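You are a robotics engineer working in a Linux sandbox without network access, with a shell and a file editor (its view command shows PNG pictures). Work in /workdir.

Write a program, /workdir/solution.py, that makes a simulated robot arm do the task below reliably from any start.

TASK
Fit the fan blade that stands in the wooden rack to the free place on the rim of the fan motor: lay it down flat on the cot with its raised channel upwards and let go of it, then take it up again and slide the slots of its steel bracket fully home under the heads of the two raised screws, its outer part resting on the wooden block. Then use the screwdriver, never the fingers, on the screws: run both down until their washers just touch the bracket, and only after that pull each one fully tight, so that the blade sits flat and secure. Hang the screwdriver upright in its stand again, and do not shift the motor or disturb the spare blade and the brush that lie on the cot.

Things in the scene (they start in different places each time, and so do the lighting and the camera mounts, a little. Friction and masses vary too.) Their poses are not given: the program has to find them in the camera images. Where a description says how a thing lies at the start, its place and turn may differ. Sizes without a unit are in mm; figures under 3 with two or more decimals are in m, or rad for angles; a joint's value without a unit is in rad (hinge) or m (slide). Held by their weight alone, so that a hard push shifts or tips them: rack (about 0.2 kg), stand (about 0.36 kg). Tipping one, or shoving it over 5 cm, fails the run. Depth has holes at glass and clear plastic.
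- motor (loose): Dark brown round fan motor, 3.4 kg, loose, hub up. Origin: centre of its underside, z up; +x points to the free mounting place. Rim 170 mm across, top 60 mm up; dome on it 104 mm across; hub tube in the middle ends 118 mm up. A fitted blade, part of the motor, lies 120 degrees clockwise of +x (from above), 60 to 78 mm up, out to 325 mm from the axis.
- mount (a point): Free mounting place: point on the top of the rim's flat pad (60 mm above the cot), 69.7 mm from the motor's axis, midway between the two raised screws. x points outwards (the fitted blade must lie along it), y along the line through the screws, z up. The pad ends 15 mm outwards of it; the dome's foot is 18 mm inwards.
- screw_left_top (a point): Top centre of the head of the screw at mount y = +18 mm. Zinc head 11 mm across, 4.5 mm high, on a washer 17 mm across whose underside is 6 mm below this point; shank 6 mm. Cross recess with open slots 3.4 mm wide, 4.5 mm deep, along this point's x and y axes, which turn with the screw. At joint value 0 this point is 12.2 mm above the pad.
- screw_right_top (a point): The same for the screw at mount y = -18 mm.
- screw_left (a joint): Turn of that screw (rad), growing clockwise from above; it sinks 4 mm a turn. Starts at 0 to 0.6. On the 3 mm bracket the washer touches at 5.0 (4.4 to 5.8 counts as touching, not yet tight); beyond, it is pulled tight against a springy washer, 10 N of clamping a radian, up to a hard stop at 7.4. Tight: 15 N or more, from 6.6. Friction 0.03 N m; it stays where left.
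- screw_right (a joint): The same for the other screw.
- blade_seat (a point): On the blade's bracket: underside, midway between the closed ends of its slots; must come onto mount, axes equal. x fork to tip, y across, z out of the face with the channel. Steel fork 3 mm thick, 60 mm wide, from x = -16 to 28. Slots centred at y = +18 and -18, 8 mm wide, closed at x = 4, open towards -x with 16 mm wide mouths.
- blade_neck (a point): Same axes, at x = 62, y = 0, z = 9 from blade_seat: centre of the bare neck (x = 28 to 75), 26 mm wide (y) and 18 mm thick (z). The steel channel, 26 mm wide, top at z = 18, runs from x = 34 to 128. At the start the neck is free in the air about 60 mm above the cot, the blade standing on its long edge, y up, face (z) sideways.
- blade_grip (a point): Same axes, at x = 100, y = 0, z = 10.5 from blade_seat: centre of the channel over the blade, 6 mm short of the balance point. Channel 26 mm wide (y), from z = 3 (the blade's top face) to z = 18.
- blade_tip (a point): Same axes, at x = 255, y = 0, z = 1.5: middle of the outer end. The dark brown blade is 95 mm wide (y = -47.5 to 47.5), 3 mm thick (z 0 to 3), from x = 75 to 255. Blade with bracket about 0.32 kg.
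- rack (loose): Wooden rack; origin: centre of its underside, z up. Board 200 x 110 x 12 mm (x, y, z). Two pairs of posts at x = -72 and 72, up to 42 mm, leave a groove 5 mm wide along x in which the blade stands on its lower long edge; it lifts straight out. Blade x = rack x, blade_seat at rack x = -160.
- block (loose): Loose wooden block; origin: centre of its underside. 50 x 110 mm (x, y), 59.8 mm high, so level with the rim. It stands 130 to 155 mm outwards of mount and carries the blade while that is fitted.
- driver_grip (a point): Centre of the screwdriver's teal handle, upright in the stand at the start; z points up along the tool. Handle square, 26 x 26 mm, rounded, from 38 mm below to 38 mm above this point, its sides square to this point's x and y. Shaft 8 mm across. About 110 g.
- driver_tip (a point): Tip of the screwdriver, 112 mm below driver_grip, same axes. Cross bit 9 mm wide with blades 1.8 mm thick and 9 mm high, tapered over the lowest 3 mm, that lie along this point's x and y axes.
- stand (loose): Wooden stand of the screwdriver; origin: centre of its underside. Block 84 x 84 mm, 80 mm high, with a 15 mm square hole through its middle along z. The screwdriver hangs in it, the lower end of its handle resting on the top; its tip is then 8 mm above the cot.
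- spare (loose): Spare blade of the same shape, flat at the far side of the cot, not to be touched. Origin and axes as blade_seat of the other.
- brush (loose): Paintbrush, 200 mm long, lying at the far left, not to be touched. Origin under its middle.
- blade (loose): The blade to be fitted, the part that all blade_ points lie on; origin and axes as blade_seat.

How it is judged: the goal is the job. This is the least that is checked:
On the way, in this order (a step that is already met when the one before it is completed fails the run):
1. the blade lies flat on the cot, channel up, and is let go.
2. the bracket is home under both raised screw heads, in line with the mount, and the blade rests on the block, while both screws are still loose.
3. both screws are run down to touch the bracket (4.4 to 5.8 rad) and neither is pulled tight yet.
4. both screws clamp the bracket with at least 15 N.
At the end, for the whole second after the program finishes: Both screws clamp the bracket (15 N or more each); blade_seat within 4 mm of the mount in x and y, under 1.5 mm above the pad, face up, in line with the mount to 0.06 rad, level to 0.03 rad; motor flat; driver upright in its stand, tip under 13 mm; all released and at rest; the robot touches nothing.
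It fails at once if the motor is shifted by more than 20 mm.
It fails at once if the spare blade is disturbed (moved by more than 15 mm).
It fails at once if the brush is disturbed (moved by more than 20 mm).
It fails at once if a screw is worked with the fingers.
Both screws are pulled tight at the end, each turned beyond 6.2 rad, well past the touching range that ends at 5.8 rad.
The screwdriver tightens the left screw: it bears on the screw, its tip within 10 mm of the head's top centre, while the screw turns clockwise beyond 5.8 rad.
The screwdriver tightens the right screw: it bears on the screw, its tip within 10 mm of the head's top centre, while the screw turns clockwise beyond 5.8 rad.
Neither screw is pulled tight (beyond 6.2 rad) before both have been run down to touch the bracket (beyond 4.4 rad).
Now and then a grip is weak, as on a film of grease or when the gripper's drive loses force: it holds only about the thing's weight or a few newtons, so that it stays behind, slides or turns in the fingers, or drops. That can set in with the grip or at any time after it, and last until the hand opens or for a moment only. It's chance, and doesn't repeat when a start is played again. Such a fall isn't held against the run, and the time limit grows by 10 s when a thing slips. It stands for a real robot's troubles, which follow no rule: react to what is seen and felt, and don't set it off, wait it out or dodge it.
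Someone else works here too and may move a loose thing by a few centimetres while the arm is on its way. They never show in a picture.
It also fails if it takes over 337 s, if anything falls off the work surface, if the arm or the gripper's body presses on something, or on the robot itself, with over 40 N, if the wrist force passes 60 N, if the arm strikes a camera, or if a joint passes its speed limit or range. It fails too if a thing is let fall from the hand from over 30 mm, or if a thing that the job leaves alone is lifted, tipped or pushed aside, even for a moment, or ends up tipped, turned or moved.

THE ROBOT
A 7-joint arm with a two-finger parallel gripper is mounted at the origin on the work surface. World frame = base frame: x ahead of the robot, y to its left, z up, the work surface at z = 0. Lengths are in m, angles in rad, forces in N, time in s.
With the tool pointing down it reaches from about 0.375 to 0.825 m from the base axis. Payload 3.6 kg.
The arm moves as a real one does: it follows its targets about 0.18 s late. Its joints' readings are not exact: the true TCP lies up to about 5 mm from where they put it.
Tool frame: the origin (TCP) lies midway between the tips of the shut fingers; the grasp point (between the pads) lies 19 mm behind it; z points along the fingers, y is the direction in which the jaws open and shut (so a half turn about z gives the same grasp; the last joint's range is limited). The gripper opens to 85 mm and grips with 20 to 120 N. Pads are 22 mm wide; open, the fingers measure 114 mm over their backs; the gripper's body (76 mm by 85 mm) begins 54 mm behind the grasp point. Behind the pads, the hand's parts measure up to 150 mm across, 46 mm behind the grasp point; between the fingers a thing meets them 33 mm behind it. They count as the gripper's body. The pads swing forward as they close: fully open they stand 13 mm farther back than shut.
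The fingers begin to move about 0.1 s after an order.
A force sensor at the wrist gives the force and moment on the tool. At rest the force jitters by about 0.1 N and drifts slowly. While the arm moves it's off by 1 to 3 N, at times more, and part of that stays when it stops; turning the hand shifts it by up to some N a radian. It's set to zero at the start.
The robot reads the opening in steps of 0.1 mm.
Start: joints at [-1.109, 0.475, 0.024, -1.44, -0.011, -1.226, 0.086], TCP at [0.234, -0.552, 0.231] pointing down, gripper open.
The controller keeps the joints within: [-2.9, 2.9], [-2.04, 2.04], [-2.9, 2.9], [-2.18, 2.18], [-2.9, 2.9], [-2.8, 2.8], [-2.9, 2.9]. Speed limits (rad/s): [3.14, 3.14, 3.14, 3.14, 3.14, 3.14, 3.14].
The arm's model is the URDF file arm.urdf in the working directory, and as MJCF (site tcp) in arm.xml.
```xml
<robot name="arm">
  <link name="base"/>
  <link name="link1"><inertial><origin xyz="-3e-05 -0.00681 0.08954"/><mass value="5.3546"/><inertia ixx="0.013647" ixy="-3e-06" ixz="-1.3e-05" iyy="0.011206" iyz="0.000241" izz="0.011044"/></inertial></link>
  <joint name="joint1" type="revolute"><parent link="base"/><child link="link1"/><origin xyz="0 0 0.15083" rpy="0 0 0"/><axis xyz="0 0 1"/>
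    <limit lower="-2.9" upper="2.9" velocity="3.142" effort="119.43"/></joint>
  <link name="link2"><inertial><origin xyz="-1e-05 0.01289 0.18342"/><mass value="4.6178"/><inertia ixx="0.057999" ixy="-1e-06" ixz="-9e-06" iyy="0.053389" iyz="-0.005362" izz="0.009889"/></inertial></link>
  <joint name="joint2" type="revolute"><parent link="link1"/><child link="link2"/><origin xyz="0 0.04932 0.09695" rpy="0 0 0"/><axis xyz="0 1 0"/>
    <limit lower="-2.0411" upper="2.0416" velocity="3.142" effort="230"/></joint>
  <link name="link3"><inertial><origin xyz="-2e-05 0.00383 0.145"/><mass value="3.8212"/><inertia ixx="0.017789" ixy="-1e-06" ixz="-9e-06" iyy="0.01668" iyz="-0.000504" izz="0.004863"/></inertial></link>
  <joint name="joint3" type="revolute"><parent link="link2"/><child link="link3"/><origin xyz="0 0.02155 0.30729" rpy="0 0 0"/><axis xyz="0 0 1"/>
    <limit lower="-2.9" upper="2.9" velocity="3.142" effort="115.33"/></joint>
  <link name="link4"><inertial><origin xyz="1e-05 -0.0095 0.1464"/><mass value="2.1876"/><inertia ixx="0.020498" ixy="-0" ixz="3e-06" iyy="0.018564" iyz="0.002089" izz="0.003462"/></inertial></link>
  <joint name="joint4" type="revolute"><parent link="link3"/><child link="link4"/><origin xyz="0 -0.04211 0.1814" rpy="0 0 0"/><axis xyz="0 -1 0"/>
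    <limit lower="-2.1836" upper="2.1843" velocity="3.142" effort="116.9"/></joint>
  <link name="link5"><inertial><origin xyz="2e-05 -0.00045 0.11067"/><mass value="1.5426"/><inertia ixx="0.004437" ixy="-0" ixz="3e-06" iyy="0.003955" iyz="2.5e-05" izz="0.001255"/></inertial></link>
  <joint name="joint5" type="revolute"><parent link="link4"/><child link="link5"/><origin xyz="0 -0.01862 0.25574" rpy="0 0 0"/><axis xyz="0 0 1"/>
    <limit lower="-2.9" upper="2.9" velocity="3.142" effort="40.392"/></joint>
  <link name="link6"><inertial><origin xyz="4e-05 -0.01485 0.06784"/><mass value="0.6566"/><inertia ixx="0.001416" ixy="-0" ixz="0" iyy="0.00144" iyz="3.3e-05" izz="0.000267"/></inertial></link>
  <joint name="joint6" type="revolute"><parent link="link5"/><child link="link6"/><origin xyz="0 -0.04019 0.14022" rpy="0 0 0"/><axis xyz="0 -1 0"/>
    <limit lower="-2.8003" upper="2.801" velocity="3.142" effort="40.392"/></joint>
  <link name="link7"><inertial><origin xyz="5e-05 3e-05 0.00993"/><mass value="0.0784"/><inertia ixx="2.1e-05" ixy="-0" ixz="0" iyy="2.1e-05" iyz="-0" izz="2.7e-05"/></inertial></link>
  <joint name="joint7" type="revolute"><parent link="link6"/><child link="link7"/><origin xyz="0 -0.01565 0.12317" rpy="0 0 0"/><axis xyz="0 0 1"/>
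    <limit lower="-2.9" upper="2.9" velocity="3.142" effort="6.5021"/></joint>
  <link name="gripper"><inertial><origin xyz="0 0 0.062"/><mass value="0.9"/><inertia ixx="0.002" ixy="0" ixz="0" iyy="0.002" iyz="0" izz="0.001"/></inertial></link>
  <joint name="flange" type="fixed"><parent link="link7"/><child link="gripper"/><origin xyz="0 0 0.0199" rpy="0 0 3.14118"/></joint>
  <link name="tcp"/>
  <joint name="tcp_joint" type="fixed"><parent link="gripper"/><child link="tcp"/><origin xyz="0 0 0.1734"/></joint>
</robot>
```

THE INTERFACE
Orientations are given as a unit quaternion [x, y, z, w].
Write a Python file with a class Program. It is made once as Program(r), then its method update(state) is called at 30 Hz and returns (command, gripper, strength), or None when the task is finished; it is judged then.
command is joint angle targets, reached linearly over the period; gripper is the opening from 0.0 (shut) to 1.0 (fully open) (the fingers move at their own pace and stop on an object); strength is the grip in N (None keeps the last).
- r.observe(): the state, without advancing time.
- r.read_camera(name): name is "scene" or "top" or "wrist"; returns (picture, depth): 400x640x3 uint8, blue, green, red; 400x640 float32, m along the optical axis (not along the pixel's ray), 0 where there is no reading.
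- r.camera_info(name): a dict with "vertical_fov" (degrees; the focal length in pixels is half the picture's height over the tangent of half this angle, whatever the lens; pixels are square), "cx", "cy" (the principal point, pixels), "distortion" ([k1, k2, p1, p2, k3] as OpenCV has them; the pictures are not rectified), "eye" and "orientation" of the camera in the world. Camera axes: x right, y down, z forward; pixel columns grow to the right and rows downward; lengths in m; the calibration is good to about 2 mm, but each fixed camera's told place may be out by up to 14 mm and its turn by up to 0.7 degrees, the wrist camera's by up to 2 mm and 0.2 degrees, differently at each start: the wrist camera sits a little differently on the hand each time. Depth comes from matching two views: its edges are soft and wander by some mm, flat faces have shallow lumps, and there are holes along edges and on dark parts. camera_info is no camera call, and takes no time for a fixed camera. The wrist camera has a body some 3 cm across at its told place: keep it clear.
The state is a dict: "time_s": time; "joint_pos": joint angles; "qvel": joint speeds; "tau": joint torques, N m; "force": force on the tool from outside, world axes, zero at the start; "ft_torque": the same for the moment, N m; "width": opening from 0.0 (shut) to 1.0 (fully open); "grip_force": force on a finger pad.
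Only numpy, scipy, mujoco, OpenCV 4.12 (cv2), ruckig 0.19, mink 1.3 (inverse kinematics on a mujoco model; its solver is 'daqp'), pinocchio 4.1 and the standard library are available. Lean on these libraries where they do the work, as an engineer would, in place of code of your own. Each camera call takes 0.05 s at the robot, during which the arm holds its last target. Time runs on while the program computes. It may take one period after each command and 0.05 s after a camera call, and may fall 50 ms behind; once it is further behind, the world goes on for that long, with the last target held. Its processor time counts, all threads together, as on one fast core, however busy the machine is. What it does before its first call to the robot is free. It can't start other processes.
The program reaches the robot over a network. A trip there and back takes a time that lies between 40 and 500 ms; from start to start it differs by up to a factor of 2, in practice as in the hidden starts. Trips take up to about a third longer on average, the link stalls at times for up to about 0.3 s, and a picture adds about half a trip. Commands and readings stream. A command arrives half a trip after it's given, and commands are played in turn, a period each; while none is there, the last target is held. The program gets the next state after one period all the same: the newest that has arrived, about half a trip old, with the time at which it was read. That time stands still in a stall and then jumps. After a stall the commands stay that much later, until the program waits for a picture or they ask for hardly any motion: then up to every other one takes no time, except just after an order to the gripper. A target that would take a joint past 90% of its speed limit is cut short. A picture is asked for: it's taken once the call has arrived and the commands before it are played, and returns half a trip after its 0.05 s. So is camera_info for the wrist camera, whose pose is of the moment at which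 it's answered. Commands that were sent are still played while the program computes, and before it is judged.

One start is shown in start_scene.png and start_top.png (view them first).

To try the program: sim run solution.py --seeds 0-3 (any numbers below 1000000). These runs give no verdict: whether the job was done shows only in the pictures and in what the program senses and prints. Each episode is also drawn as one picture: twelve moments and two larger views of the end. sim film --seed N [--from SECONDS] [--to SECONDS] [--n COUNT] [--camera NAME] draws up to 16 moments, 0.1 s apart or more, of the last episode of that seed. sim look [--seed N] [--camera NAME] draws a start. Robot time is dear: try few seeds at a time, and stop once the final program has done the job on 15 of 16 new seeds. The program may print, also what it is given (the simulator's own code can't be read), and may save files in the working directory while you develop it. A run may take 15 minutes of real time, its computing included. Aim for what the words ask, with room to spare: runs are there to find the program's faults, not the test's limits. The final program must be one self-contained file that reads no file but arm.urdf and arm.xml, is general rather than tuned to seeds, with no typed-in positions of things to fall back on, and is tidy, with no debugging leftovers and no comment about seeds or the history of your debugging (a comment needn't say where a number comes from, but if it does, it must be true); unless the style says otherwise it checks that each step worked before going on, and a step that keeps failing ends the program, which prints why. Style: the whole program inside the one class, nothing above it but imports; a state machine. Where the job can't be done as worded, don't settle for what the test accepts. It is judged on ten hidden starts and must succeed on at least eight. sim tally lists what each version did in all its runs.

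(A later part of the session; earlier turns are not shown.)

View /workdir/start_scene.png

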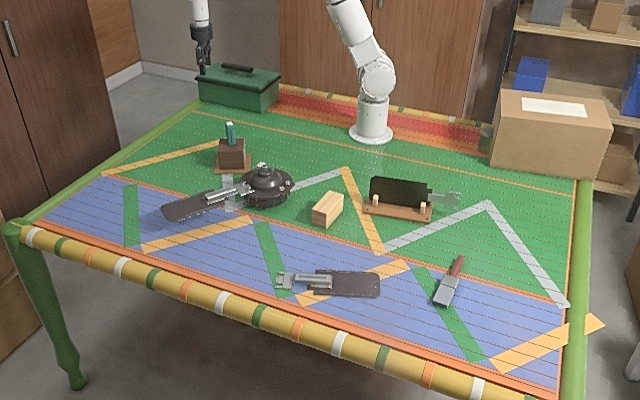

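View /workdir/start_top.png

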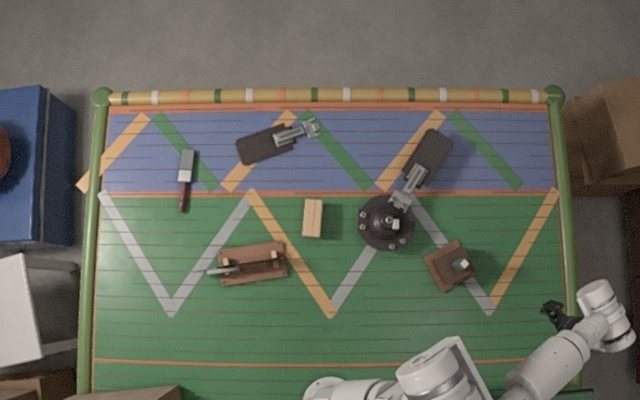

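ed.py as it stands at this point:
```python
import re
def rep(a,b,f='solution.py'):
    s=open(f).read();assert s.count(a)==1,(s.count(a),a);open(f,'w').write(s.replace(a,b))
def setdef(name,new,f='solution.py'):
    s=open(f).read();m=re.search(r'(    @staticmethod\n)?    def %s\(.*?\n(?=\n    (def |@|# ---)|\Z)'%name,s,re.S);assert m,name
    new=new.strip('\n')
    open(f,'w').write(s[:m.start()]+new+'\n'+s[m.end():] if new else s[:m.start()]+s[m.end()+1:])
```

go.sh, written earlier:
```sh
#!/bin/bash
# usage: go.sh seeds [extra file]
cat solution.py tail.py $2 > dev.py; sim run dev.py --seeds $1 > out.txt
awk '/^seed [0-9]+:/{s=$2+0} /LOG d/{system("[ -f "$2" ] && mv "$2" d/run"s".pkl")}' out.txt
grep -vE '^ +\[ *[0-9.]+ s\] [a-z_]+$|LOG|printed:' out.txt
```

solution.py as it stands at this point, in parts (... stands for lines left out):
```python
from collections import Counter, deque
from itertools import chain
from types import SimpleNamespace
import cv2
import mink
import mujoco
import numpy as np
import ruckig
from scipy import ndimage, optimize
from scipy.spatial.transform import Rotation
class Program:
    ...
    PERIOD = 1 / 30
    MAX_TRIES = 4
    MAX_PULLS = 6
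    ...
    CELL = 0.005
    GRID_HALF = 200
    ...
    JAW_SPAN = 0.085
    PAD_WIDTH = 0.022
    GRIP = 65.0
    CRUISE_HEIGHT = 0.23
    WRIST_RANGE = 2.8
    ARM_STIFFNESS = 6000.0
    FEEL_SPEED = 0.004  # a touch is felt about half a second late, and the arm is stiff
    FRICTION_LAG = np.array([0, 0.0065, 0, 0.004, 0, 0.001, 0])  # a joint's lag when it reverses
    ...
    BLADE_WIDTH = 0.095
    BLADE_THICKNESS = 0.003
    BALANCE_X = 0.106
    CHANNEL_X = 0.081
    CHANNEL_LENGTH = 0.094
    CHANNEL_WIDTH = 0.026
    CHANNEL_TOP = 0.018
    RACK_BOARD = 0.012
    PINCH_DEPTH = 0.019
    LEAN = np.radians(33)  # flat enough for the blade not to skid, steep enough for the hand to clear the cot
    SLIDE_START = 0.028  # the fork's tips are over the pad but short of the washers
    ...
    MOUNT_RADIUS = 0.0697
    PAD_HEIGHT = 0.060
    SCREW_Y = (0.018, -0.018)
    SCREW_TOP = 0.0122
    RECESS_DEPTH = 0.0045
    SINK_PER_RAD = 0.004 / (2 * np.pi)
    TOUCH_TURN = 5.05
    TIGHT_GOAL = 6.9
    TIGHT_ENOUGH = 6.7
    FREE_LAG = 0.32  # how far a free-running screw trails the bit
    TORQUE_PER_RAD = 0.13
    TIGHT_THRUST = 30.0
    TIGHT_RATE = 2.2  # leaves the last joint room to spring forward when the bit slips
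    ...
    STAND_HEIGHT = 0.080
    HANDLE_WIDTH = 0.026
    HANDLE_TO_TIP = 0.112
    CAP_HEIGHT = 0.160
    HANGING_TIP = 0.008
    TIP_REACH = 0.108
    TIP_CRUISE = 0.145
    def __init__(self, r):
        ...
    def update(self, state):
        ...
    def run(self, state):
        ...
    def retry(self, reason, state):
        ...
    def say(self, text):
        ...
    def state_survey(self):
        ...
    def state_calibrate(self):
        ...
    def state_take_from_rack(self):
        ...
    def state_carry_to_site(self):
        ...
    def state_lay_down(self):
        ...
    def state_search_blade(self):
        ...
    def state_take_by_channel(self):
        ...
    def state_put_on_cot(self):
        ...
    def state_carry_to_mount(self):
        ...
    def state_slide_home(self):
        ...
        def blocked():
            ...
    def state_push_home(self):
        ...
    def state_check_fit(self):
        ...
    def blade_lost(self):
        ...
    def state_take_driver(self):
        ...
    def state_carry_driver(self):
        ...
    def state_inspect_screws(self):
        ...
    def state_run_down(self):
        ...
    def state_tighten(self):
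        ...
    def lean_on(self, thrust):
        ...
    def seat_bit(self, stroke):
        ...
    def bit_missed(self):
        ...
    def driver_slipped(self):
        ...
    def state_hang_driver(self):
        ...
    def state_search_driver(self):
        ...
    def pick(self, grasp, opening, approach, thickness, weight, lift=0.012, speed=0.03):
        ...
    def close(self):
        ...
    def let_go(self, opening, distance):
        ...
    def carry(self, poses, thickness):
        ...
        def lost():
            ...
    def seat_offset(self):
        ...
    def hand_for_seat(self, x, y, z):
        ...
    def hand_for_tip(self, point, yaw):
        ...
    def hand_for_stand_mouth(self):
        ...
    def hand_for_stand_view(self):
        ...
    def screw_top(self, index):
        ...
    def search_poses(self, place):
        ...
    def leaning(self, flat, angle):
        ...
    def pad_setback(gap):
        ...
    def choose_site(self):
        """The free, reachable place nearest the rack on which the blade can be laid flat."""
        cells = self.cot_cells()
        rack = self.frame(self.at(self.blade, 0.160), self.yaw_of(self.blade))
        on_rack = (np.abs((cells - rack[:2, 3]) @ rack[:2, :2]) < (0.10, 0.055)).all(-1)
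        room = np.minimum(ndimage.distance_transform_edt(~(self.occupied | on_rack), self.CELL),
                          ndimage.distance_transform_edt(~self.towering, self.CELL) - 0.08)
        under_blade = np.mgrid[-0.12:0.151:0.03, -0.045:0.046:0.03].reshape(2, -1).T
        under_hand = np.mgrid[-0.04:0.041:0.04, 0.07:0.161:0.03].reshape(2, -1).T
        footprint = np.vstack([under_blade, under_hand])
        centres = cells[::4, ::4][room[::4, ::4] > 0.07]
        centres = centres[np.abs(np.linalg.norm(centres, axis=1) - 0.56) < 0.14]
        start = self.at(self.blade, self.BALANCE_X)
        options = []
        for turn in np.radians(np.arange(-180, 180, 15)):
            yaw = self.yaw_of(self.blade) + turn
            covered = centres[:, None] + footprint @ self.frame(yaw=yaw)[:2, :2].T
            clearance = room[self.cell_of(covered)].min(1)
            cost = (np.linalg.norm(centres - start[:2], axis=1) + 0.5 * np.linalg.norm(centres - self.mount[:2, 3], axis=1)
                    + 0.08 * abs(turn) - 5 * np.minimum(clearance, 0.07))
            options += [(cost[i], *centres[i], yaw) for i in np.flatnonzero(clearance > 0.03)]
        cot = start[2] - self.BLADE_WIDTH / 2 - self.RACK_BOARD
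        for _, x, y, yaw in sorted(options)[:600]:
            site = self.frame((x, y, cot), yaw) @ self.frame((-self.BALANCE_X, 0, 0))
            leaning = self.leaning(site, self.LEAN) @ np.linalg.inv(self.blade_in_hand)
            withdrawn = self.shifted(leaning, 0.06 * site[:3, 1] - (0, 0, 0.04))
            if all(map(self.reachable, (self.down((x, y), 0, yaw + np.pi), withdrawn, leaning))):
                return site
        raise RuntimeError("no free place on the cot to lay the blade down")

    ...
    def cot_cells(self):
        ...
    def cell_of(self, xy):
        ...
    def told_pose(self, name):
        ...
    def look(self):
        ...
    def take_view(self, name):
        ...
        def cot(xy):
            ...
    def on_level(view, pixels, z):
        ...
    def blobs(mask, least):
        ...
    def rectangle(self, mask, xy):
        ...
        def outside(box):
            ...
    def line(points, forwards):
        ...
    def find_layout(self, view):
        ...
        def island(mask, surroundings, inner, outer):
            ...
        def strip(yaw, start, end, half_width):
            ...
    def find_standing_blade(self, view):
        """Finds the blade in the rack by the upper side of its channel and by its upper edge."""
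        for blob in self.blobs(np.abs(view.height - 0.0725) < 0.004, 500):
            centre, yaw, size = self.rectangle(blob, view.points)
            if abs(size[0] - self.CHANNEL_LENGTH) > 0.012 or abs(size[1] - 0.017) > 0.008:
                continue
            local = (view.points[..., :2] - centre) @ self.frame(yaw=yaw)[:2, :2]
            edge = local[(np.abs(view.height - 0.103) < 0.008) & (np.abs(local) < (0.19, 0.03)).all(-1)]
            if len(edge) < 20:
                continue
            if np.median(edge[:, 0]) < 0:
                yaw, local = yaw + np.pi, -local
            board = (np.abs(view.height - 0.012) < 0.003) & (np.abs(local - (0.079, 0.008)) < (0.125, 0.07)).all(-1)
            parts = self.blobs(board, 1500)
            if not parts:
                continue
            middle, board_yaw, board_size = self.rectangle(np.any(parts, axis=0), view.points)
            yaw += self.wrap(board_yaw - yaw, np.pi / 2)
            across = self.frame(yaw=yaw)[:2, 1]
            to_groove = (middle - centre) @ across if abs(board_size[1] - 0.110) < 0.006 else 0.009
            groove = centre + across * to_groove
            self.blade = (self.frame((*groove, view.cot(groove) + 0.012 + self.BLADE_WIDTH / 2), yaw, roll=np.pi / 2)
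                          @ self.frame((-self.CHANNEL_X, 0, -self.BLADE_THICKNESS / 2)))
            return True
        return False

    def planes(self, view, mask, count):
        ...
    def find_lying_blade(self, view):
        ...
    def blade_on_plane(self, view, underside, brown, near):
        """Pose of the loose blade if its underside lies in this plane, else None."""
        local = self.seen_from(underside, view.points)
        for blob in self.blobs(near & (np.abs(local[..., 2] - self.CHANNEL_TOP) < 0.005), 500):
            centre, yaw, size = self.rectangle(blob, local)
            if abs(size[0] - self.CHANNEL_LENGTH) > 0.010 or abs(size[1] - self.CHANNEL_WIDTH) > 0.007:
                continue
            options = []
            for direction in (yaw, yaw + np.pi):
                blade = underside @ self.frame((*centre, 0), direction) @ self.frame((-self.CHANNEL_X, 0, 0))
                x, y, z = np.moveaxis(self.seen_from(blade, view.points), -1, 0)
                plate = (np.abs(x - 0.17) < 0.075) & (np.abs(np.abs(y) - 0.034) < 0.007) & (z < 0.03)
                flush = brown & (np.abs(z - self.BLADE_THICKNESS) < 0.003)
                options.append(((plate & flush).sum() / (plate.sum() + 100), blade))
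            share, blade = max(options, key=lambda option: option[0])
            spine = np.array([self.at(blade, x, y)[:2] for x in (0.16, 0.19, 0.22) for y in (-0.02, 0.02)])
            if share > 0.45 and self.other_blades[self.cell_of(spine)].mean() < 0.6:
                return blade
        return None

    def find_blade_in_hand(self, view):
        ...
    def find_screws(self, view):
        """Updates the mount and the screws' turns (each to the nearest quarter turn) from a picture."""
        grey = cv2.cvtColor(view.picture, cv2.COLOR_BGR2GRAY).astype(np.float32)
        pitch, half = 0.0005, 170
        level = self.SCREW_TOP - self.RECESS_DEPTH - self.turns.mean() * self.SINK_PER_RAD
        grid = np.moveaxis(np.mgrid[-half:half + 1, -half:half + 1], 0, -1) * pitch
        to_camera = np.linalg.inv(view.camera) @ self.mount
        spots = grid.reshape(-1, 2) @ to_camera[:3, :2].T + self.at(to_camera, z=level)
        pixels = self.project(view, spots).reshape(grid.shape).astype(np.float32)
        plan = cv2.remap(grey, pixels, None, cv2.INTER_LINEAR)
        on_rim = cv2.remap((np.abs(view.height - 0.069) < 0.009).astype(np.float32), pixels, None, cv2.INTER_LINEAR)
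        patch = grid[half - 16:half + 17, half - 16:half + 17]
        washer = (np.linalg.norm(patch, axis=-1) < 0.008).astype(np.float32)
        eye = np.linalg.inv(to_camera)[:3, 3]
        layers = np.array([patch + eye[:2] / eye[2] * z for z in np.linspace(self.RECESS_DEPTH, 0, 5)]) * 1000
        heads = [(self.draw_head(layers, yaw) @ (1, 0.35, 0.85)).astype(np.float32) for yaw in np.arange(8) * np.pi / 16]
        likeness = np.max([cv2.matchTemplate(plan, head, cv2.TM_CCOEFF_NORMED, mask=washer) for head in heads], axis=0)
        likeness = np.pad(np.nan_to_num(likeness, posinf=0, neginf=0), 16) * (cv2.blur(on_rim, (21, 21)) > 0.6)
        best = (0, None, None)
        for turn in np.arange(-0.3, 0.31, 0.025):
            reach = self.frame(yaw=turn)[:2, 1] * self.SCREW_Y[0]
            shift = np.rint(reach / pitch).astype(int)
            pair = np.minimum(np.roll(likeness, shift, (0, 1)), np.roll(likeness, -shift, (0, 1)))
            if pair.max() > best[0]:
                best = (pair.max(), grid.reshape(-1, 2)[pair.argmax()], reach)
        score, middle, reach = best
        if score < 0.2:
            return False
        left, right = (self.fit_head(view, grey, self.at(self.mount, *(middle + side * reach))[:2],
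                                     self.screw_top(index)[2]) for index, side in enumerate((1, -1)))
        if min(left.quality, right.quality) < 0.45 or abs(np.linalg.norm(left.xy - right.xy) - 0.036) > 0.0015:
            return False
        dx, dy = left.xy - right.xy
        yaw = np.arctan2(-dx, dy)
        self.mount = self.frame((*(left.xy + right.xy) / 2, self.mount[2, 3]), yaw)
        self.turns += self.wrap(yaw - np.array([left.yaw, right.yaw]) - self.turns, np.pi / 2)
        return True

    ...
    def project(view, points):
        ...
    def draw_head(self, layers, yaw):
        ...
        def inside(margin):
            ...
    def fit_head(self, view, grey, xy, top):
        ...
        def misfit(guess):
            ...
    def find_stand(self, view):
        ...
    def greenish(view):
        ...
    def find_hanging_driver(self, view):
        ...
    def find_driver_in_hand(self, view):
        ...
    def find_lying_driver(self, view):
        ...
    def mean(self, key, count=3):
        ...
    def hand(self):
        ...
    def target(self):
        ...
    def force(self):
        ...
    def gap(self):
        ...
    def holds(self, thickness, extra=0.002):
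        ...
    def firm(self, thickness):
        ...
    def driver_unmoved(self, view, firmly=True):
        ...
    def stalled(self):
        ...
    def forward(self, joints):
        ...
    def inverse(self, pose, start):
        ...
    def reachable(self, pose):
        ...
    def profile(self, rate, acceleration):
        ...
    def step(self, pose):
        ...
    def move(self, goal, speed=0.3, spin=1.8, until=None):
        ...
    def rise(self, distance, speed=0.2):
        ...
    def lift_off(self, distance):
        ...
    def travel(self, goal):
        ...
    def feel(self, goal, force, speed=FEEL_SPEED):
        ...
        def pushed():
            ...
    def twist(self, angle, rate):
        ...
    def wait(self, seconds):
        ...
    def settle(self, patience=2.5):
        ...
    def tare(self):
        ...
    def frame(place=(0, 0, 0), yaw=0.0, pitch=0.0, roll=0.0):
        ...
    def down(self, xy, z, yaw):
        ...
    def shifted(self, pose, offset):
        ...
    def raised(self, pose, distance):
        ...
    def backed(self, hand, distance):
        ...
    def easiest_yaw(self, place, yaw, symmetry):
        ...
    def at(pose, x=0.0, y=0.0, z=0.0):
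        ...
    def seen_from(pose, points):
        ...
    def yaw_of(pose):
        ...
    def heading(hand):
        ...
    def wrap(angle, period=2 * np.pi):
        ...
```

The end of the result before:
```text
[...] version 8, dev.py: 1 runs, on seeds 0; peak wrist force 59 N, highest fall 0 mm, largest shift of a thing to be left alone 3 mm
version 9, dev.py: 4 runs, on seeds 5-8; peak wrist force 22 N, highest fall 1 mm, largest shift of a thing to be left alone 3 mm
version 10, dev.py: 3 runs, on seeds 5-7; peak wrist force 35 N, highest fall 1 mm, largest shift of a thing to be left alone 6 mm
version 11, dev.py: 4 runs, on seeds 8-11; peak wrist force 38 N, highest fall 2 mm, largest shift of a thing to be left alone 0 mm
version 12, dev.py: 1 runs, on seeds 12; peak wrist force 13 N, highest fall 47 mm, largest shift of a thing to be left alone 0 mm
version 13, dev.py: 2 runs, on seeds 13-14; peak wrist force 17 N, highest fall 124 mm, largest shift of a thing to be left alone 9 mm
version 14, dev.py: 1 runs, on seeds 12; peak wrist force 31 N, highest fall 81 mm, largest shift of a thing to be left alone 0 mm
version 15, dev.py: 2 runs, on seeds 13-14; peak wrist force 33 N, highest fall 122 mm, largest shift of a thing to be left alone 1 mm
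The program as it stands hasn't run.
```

```bash
cd /workdir; cp solution.py v2.py; python - <<'E'
from ed import rep
rep("""            cost = (np.linalg.norm(centres - start[:2], axis=1) + 0.5 * np.linalg.norm(centres - self.mount[:2, 3], axis=1)
                    + 0.08 * abs(turn) - 5 * np.minimum(clearance, 0.07))
""","""            cost = way + 0.08 * abs(turn) - 5 * np.minimum(clearance, 0.07)
""")
rep("""        options = []
        for turn in np.radians(np.arange(-180, 180, 15)):""","""        way = np.linalg.norm(centres - start[:2], axis=1) + 0.5 * np.linalg.norm(centres - self.mount[:2, 3], axis=1)
        options = []
        for turn in np.radians(np.arange(-180, 180, 15)):""")
rep("""        heads = [(self.draw_head(layers, yaw) @ (1, 0.35, 0.85)).astype(np.float32) for yaw in np.arange(8) * np.pi / 16]
""","""        heads = [(self.draw_head(layers, yaw) @ (1, 0.35, 0.85)).astype(np.float32)
                 for yaw in np.arange(8) * np.pi / 16]
""")
rep("""            board = (np.abs(view.height - 0.012) < 0.003) & (np.abs(local - (0.079, 0.008)) < (0.125, 0.07)).all(-1)
            parts = self.blobs(board, 1500)
""","""            around = (np.abs(local - (0.079, 0.008)) < (0.125, 0.07)).all(-1)
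            parts = self.blobs(around & (np.abs(view.height - self.RACK_BOARD) < 0.003), 1500)
""")
rep("""            self.blade = (self.frame((*groove, view.cot(groove) + 0.012 + self.BLADE_WIDTH / 2), yaw, roll=np.pi / 2)
""","""            height = view.cot(groove) + self.RACK_BOARD + self.BLADE_WIDTH / 2
            self.blade = (self.frame((*groove, height), yaw, roll=np.pi / 2)
""")
import re
s=open('solution.py').read()
for n in re.findall(r'^    ([A-Z_]+) =',s,re.M)+re.findall(r'^    def (\w+)',s,re.M):
    k=n.replace('state_','')
    if len(re.findall(r'\b'+n+r'\b',s))<2 and '"'+k+'"' not in s: print('unused',n)
print([i+1 for i,l in enumerate(s.split('\n')) if len(l)>120])
E
time sim run solution.py --seeds 100-103 > val1.txt 2>&1; cat val1.txt
```

```text
unused __init__
[]
seed 100: ran (196.84 s, 3.67 s of it while the program computed)
  peaks (forces smoothed over 0.04 s; joint_speed as a share of its limit): {'wrist_N': 33.73, 'joint_speed': 0.78}
  printed:
    [  0.0 s] survey
    [  0.3 s] calibrate
    [ 10.4 s] take_from_rack
    [ 22.7 s] carry_to_site
    [ 29.5 s] lay_down
    [ 36.1 s] take_by_channel
    [ 45.1 s] carry_to_mount
    [ 53.1 s] slide_home
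    [ 69.0 s] check_fit
    [ 72.1 s] take_driver
    [ 85.1 s] the screwdriver did not come up with the hand
    [ 85.1 s] take_driver
    [ 94.8 s] carry_driver
    [104.2 s] inspect_screws
    [105.2 s] screws at 0.24 and 0.08 rad
    [105.2 s] run_down
    [117.5 s] inspect_screws
    [120.6 s] screws at 5.04 and 0.08 rad
    [120.6 s] run_down
    [131.4 s] inspect_screws
    [134.6 s] screws at 5.04 and 3.86 rad
    [134.6 s] run_down
    [144.1 s] inspect_screws
    [146.4 s] screws at 5.04 and 5.04 rad
    [146.4 s] tighten
    [157.3 s] inspect_screws
    [160.5 s] screws at 6.82 and 5.03 rad
    [160.5 s] tighten
    [171.4 s] inspect_screws
    [174.6 s] screws at 6.83 and 6.83 rad
    [174.6 s] hang_driver
    [189.3 s] take_driver
    [190.8 s] check_fit
    [194.7 s] done: blade fitted, screws at 6.82 and 6.82 rad, screwdriver in its stand
seed 101: ran (195.37 s, 3.87 s of it while the program computed)
  peaks (forces smoothed over 0.04 s; joint_speed as a share of its limit): {'wrist_N': 33.7, 'joint_speed': 0.79}
  printed:
    [  0.0 s] survey
    [  0.3 s] calibrate
    [  9.8 s] take_from_rack
    [ 22.3 s] carry_to_site
    [ 29.1 s] lay_down
    [ 35.8 s] take_by_channel
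    [ 44.0 s] carry_to_mount
    [ 51.8 s] slide_home
    [ 67.3 s] check_fit
    [ 70.5 s] take_driver
    [ 81.8 s] carry_driver
    [ 90.7 s] inspect_screws
    [ 91.6 s] screws at 0.58 and 0.50 rad
    [ 91.6 s] run_down
    [103.4 s] inspect_screws
    [106.5 s] screws at 5.04 and 0.51 rad
    [106.5 s] run_down
    [118.3 s] inspect_screws
    [121.3 s] screws at 5.04 and 5.03 rad
    [121.3 s] tighten
    [131.9 s] inspect_screws
    [135.1 s] screws at 6.62 and 5.03 rad
    [135.1 s] tighten
    [145.1 s] inspect_screws
    [147.5 s] screws at 6.73 and 5.03 rad
    [147.5 s] tighten
    [158.3 s] inspect_screws
    [161.5 s] screws at 6.73 and 6.64 rad
    [161.5 s] tighten
    [171.6 s] inspect_screws
    [174.0 s] screws at 6.73 and 6.78 rad
    [174.0 s] hang_driver
    [188.3 s] take_driver
    [189.7 s] check_fit
    [193.3 s] done: blade fitted, screws at 6.74 and 6.77 rad, screwdriver in its stand
seed 102: ran (175.41 s, 3.34 s of it while the program computed)
  peaks (forces smoothed over 0.04 s; joint_speed as a share of its limit): {'wrist_N': 32.38, 'joint_speed': 0.81}
  printed:
    [  0.0 s] survey
    [  0.3 s] calibrate
    [ 10.2 s] take_from_rack
    [ 22.1 s] carry_to_site
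    [ 29.0 s] lay_down
    [ 35.6 s] take_by_channel
    [ 43.9 s] carry_to_mount
    [ 51.5 s] slide_home
    [ 67.5 s] check_fit
    [ 70.6 s] take_driver
    [ 83.3 s] carry_driver
    [ 92.8 s] inspect_screws
    [ 93.7 s] screws at 0.31 and 0.30 rad
    [ 93.7 s] run_down
    [106.2 s] inspect_screws
    [109.4 s] screws at 5.03 and 0.30 rad
    [109.4 s] run_down
    [121.6 s] inspect_screws
    [124.6 s] screws at 5.04 and 5.04 rad
    [124.6 s] tighten
    [135.5 s] inspect_screws
    [138.8 s] screws at 6.77 and 5.04 rad
    [138.8 s] tighten
    [149.5 s] inspect_screws
    [152.9 s] screws at 6.77 and 6.71 rad
    [152.9 s] hang_driver
    [167.8 s] take_driver
    [169.2 s] check_fit
    [173.3 s] done: blade fitted, screws at 6.78 and 6.71 rad, screwdriver in its stand
seed 103: ran (223.94 s, 4.12 s of it while the program computed)
  peaks (forces smoothed over 0.04 s; joint_speed as a share of its limit): {'wrist_N': 31.23, 'joint_speed': 0.8}
  printed:
    [  0.0 s] survey
    [  0.3 s] calibrate
    [ 10.0 s] take_from_rack
    [ 22.9 s] carry_to_site
    [ 29.8 s] lay_down
    [ 36.4 s] take_by_channel
    [ 45.0 s] carry_to_mount
    [ 54.3 s] slide_home
    [ 71.3 s] check_fit
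    [ 74.5 s] take_driver
    [ 87.8 s] the screwdriver did not come up with the hand
    [ 87.8 s] take_driver
    [ 98.8 s] carry_driver
    [108.0 s] inspect_screws
    [108.8 s] screws at 0.02 and 0.01 rad
    [108.8 s] run_down
    [119.7 s] inspect_screws
    [122.9 s] screws at 3.88 and 0.01 rad
    [122.9 s] run_down
    [132.3 s] inspect_screws
    [134.7 s] screws at 5.04 and 0.00 rad
    [134.7 s] run_down
    [145.4 s] inspect_screws
    [148.7 s] screws at 5.05 and 3.90 rad
    [148.7 s] run_down
    [158.2 s] inspect_screws
    [160.4 s] screws at 5.04 and 5.04 rad
    [160.4 s] tighten
    [171.2 s] inspect_screws
    [174.6 s] screws at 6.58 and 5.03 rad
    [174.6 s] tighten
    [184.7 s] inspect_screws
    [187.2 s] screws at 6.86 and 5.04 rad
    [187.2 s] tighten
    [198.2 s] inspect_screws
    [201.3 s] screws at 6.87 and 6.79 rad
    [201.3 s] hang_driver
    [216.5 s] take_driver
    [217.9 s] check_fit
    [221.9 s] done: blade fitted, screws at 6.86 and 6.78 rad, screwdriver in its stand
seed 100 drawn, picture: /workdir/pics/film_35_100.png
seed 101 drawn, picture: /workdir/pics/film_35_101.png
seed 102 drawn, picture: /workdir/pics/film_35_102.png
seed 103 drawn, picture: /workdir/pics/film_35_103.png
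4 run

real	5m27.906s
user	0m0.033s
sys	0m0.004s
```

View /workdir/pics/film_35_100.png

```bash
cd /workdir; cat tail.py u.py go.sh; ls -la d; sim tally | tail -2
```

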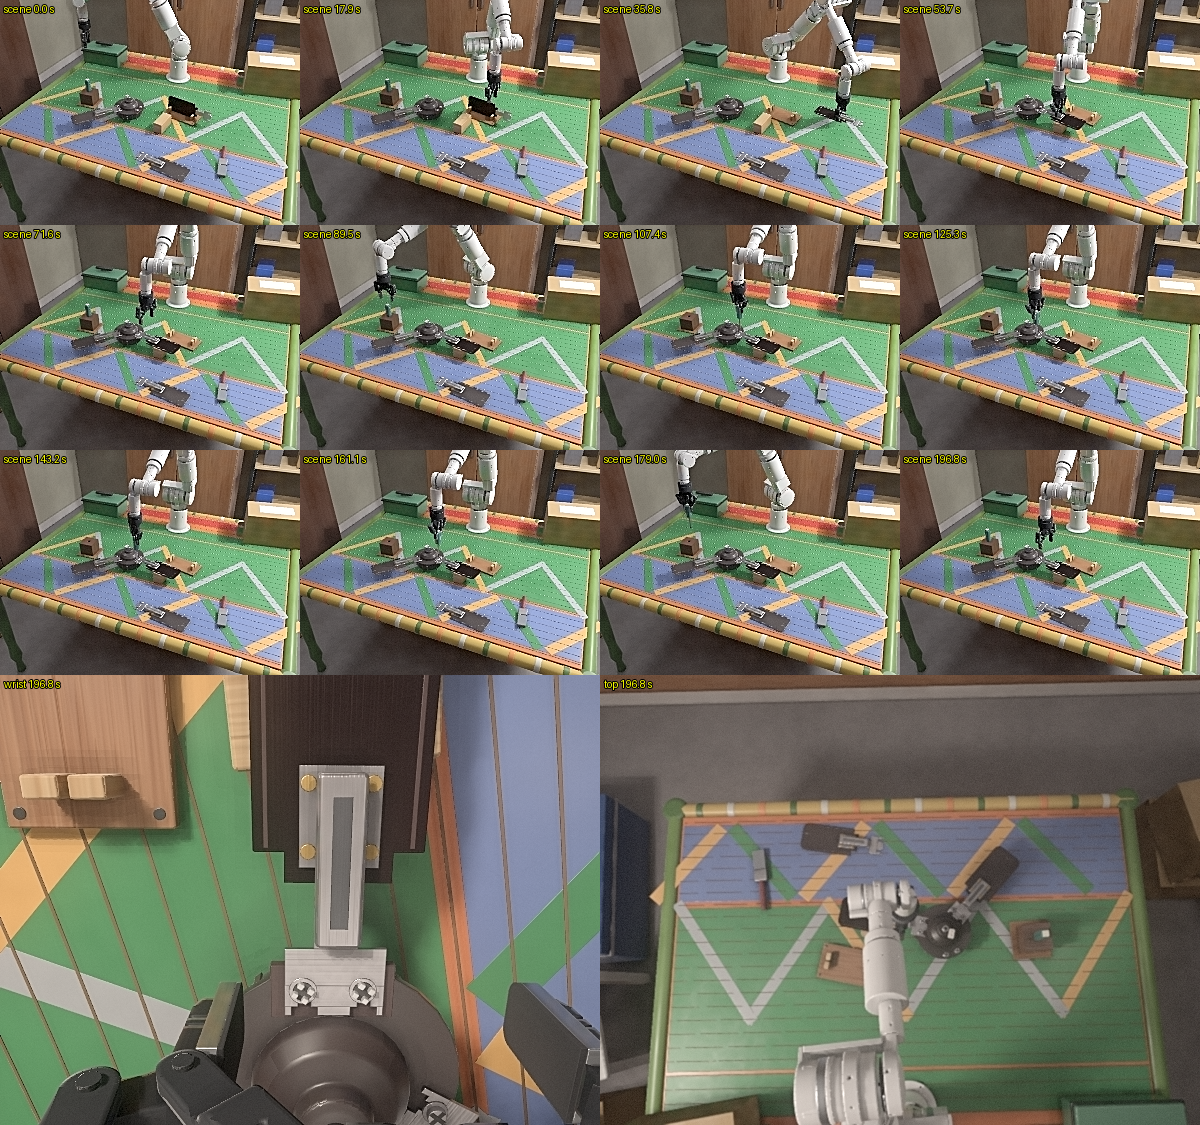

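```text

import pickle, copy
np.set_printoptions(precision=4,suppress=True,linewidth=160)
Base=Program
class Program(Base):
    def __init__(s,r):
        s.L=[];s.V=[];s.S=[]
        class R:
            def read_camera(_,n):
                s.raw=r.read_camera(n);return s.raw
            observe=staticmethod(r.observe);camera_info=staticmethod(r.camera_info)
        super().__init__(R())
    def say(s,t):
        s.S.append((s.readings[-1]['time_s'],t));super().say(t)
    def note(s,*a): s.S.append((s.readings[-1]['time_s'],'     '+' '.join(map(str,a))))
    def take_view(s,n):
        v=super().take_view(n)
        s.V.append(dict(name=n,raw=s.raw,q=s.robot.observe()['joint_pos'],t=s.readings[-1]['time_s'],att={k:copy.deepcopy(x) for k,x in vars(s).items() if isinstance(x,np.ndarray) and x.size<50}))
        s.note('view',len(s.V)-1);return v
    def seat_offset(s):
        o=super().seat_offset()
        if abs(o[:3,3]).max()<.04:s.say(f'  seat {o[:3,3]*1e3} {s.yaw_of(o):.3f} motor {s.at(s.mount,-.0697)[:2]*1e3}')
        return o
    def fit_head(s,*a):
        o=super().fit_head(*a);s.Q=getattr(s,'Q',[])[-1:]+[o];return o
    def update(s,st):
        try:o=super().update(st)
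        except Exception:
            import traceback;print(traceback.format_exc());o=None
        s.L.append((st,s.command.copy(),s.opening))
        if o is None or (st['time_s']>334 and len(s.L)%60==0):
            n='d/r_%d.pkl'%(s.lenses['top']['eye'][0]*1e6);print('LOG',n)
            pickle.dump(dict(L=s.L,V=s.V,S=s.S,lenses={k:{a:b for a,b in v.items() if a!='rays'} for k,v in s.lenses.items()}),open(n,'wb'))
        return o
def _w(n,att):
    def f(s,*a,**k):
        o=getattr(Base,n)(s,*a,**k);T=getattr(s,att) if att else o
        s.note(n,o if att else '',*((T[:3,3]*1e3,Rotation.from_matrix(T[:3,:3]).as_euler('ZYX')) if getattr(T,'shape',0)==(4,4) else (T,)),*((s.turns,[round(q.quality,2) for q in s.Q],round(1e3*np.linalg.norm(s.Q[0].xy-s.Q[1].xy),2)) if n=='find_screws' and hasattr(s,'Q') else ()));return o
    setattr(Program,n,f)
for n in dir(Base):
    if n.startswith('find_') or n=='choose_site':_w(n,dict(find_screws='mount',find_layout='blade',find_standing_blade='blade',find_lying_blade='blade',find_blade_in_hand='blade_in_hand',find_stand='stand').get(n))
import numpy as np, pickle, cv2, mujoco, glob
from scipy.spatial.transform import Rotation as Rot
np.set_printoptions(precision=4,suppress=True,linewidth=160)
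m=mujoco.MjModel.from_xml_path('arm.xml');dd=mujoco.MjData(m)
def fk(q):
    dd.qpos[:]=q;mujoco.mj_kinematics(m,dd);T=np.eye(4);T[:3,:3]=dd.site_xmat[0].reshape(3,3);T[:3,3]=dd.site_xpos[0];return T
def camT(i):
    T=np.eye(4);T[:3,:3]=Rot.from_quat(i['orientation']).as_matrix();T[:3,3]=i['eye'];return T
def cloud(dep,i):
    f=200/np.tan(np.radians(i['vertical_fov'])/2);K=np.array([[f,0,i['cx']],[0,f,i['cy']],[0,0,1]])
    uv=np.stack(np.meshgrid(np.arange(640.),np.arange(400.)),-1).reshape(-1,1,2)
    n=cv2.undistortPoints(uv,K,i['distortion']).reshape(400,640,2);r=np.dstack([n,np.ones((400,640))]);T=camT(i)
    return (r*dep[...,None])@T[:3,:3].T+T[:3,3]
def hm(dep,i,lo=-.02,hi=.16):
    P=cloud(dep,i);c=cv2.applyColorMap(np.uint8(np.clip((P[...,2]-lo)/(hi-lo),0,1)*255),cv2.COLORMAP_TURBO);c[dep==0]=0;return c
def ortho(im,i,c,z,half,res,T=None):
    T=camT(i) if T is None else T
    f=200/np.tan(np.radians(i['vertical_fov'])/2);a=np.arange(-half,half,res);X,Y=np.meshgrid(c[0]+a,c[1]-a)
    p=(np.dstack([X,Y,X*0+z])-T[:3,3])@T[:3,:3];n=p[...,:2]/p[...,2:];n=n*(1+i['distortion'][0]*(n**2).sum(-1,keepdims=True))
    return cv2.remap(im,np.float32(n[...,0]*f+i['cx']),np.float32(n[...,1]*f+i['cy']),cv2.INTER_CUBIC)
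def load(n): return pickle.load(open(f'd/run{n}.pkl','rb'))
def story(n):
    for t,s in load(n)['S']:print(f'{t:6.1f}',s)
def replay(D,i):
    import solution
    v=D['V'][i]
    class R:
        def read_camera(s,n):return v['raw']
        def observe(s):return {'joint_pos':v['q']}
    p=solution.Program(R());p.lenses=D['lenses']
    for k,x in v['att'].items():setattr(p,k,x.copy())
    return p,p.take_view(v['name'])
def trace(n,a,b,k=3):
    for st,q,o in load(n)['L'][::k]:
        if a<=st['time_s']<=b:print(f"{st['time_s']:.2f}",(fk(q)[:3,3]*1e3).round(1),(fk(st['joint_pos'])[:3,3]*1e3).round(1),'q7 %.3f %.3f'%(q[6],st['joint_pos'][6]),st['force'].round(1),st['ft_torque'].round(2),'%.1f %.0f'%(st['width']*85,st['grip_force']))
def sheet(I,n=3,f='m.png'):
    I=list(I)
    while len(I)%n:I.append(I[0]*0)
    cv2.imwrite(f,np.vstack([np.hstack(I[i:i+n]) for i in range(0,len(I),n)]))
def views(n,idx):
    V=load(n)['V'];sheet([cv2.putText(V[i]['raw'][0].copy(),f"{i} t={V[i]['t']:.0f}",(5,20),0,.7,(255,255,255),2) for i in idx if i<len(V)])
def plot(series,xr,yr,title='',w=900,h=330,gx=.25,gy=.05):
    im=np.full((h,w,3),255,np.uint8);X=lambda x:(x-xr[0])/(xr[1]-xr[0])*w;Y=lambda y:h-(y-yr[0])/(yr[1]-yr[0])*h
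    for x in np.arange(np.ceil(xr[0]/gx)*gx,xr[1],gx):cv2.line(im,(int(X(x)),0),(int(X(x)),h),(220,)*3);cv2.putText(im,'%.2f'%x,(int(X(x)),h-4),0,.35,(0,0,0))
    for y in np.arange(np.ceil(yr[0]/gy)*gy,yr[1],gy):cv2.line(im,(0,int(Y(y))),(w,int(Y(y))),(220,)*3);cv2.putText(im,'%.2f'%y,(0,int(Y(y))),0,.35,(0,0,0))
    for (x,y),c in zip(series,[(0,0,0),(0,0,255),(0,160,0),(255,0,0),(200,0,200),(0,160,200)]*4):cv2.polylines(im,[np.int32(np.c_[X(x),Y(y)])],0,c,1,cv2.LINE_AA)
    return cv2.putText(im,title,(50,18),0,.5,(0,0,0))
def strokes(n,a='TRI',b='END'):
    D=load(n);S=D['S'];L=D['L'];t=np.array([l[0]['time_s'] for l in L]);T=np.array([fk(l[0]['joint_pos']) for l in L]);W=np.array([np.r_[l[0]['force'],l[0]['ft_torque']] for l in L]);q7=np.array([l[0]['joint_pos'][6] for l in L])
    A=np.c_[T[:,:2,0],np.ones(len(t))];t0=[x for x,s in S if s=='inspect_screws'][0];k=(t>t0)&(T[:,2,3]>.18)&(T[:,2,3]<.2)&(T[:,1,3]>-.2);W=W-A@np.linalg.lstsq(A[k],W[k],rcond=None)[0];I=[]
    for (x,s),(y,_) in zip([x for x in S if x[1].strip().startswith(a)],[x for x in S if x[1].strip().startswith(b)]):
        k=(t>x)&(t<y);u=abs(q7[k]-q7[k][0]);I.append(plot([(u,W[k,5]),(u,W[k,0]/100),(u,W[k,1]/100),(u,W[k,2]/100),(u,(T[k,2,3]-T[k,2,3][0])*100)],(-.1,3.3),(-.15,.4),s[:40]))
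    return I
def pulls(n,a='tighten'):
    D=load(n);S=D['S'];L=D['L'];t=np.array([l[0]['time_s'] for l in L]);T=np.array([fk(l[0]['joint_pos']) for l in L]);W=np.array([np.r_[l[0]['force'],l[0]['ft_torque']] for l in L]);q7=np.array([l[0]['joint_pos'][6] for l in L])
    A=np.c_[T[:,:2,0],np.ones(len(t))];t0=[x for x,s in S if s=='inspect_screws'][0];k=(t>t0)&(T[:,2,3]>.18)&(T[:,2,3]<.2)&(T[:,1,3]>-.2);W=W-A@np.linalg.lstsq(A[k],W[k],rcond=None)[0];I=[]
    for j,(x,s) in enumerate(S):
        if s!=a:continue
        nx=[z for z in S[j:] if z[1].startswith('screws at')]
        if not nx:continue
        k=(t>x)&(t<nx[0][0])&(W[:,2]>4);u=t[k]-t[k][0];I.append(plot([(u,W[k,5]),(u,W[k,0]/100),(u,W[k,1]/100),(u,W[k,2]/100),(u,(q7[k]-q7[k].max())/4+.4)],(0,13),(-.2,.45),f'{n} '+nx[0][1]+' max %.2f'%(q7[k].max()-q7[k][0]),gx=1,w=1800,h=280))
    return I
#!/bin/bash
# usage: go.sh seeds [extra file]
cat solution.py tail.py $2 > dev.py; sim run dev.py --seeds $1 > out.txt
awk '/^seed [0-9]+:/{s=$2+0} /LOG d/{system("[ -f "$2" ] && mv "$2" d/run"s".pkl")}' out.txt
grep -vE '^ +\[ *[0-9.]+ s\] [a-z_]+$|LOG|printed:' out.txt
total 806092
drwxr-xr-x 2 agent agent     4096 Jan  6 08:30 .
drwxr-xr-x 4 agent agent     4096 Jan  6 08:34 ..
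-rw-r--r-- 1 agent agent 22076485 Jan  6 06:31 p1.pkl
-rw-r--r-- 1 agent agent 63419988 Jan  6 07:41 run0.pkl
-rw-r--r-- 1 agent agent 43849516 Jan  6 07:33 run1.pkl
-rw-r--r-- 1 agent agent 47612404 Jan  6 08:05 run10.pkl
-rw-r--r-- 1 agent agent 53138479 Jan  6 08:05 run11.pkl
-rw-r--r-- 1 agent agent 67108864 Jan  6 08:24 run12.pkl
-rw-r--r-- 1 agent agent 67108864 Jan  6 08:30 run13.pkl
-rw-r--r-- 1 agent agent 67108864 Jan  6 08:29 run14.pkl
-rw-r--r-- 1 agent agent 45646362 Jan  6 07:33 run2.pkl
-rw-r--r-- 1 agent agent 43784247 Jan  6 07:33 run3.pkl
-rw-r--r-- 1 agent agent 43756154 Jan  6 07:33 run4.pkl
-rw-r--r-- 1 agent agent 47492540 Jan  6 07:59 run5.pkl
-rw-r--r-- 1 agent agent 47387951 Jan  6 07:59 run6.pkl
-rw-r--r-- 1 agent agent 45447472 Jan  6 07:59 run7.pkl
-rw-r--r-- 1 agent agent 47553216 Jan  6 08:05 run8.pkl
-rw-r--r-- 1 agent agent 51385749 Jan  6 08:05 run9.pkl
-rw-r--r-- 1 agent agent  5377718 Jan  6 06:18 s_326116.pkl
-rw-r--r-- 1 agent agent  5377718 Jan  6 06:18 s_344559.pkl
-rw-r--r-- 1 agent agent  5377718 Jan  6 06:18 s_353517.pkl
-rw-r--r-- 1 agent agent  5377718 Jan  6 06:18 s_356658.pkl
version 15, dev.py: 2 runs, on seeds 13-14; peak wrist force 33 N, highest fall 122 mm, largest shift of a thing to be left alone 1 mm
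version 16, solution.py as it stands: 4 runs, on seeds 100-103; peak wrist force 34 N, highest fall 1 mm, largest shift of a thing to be left alone 0 mm
```

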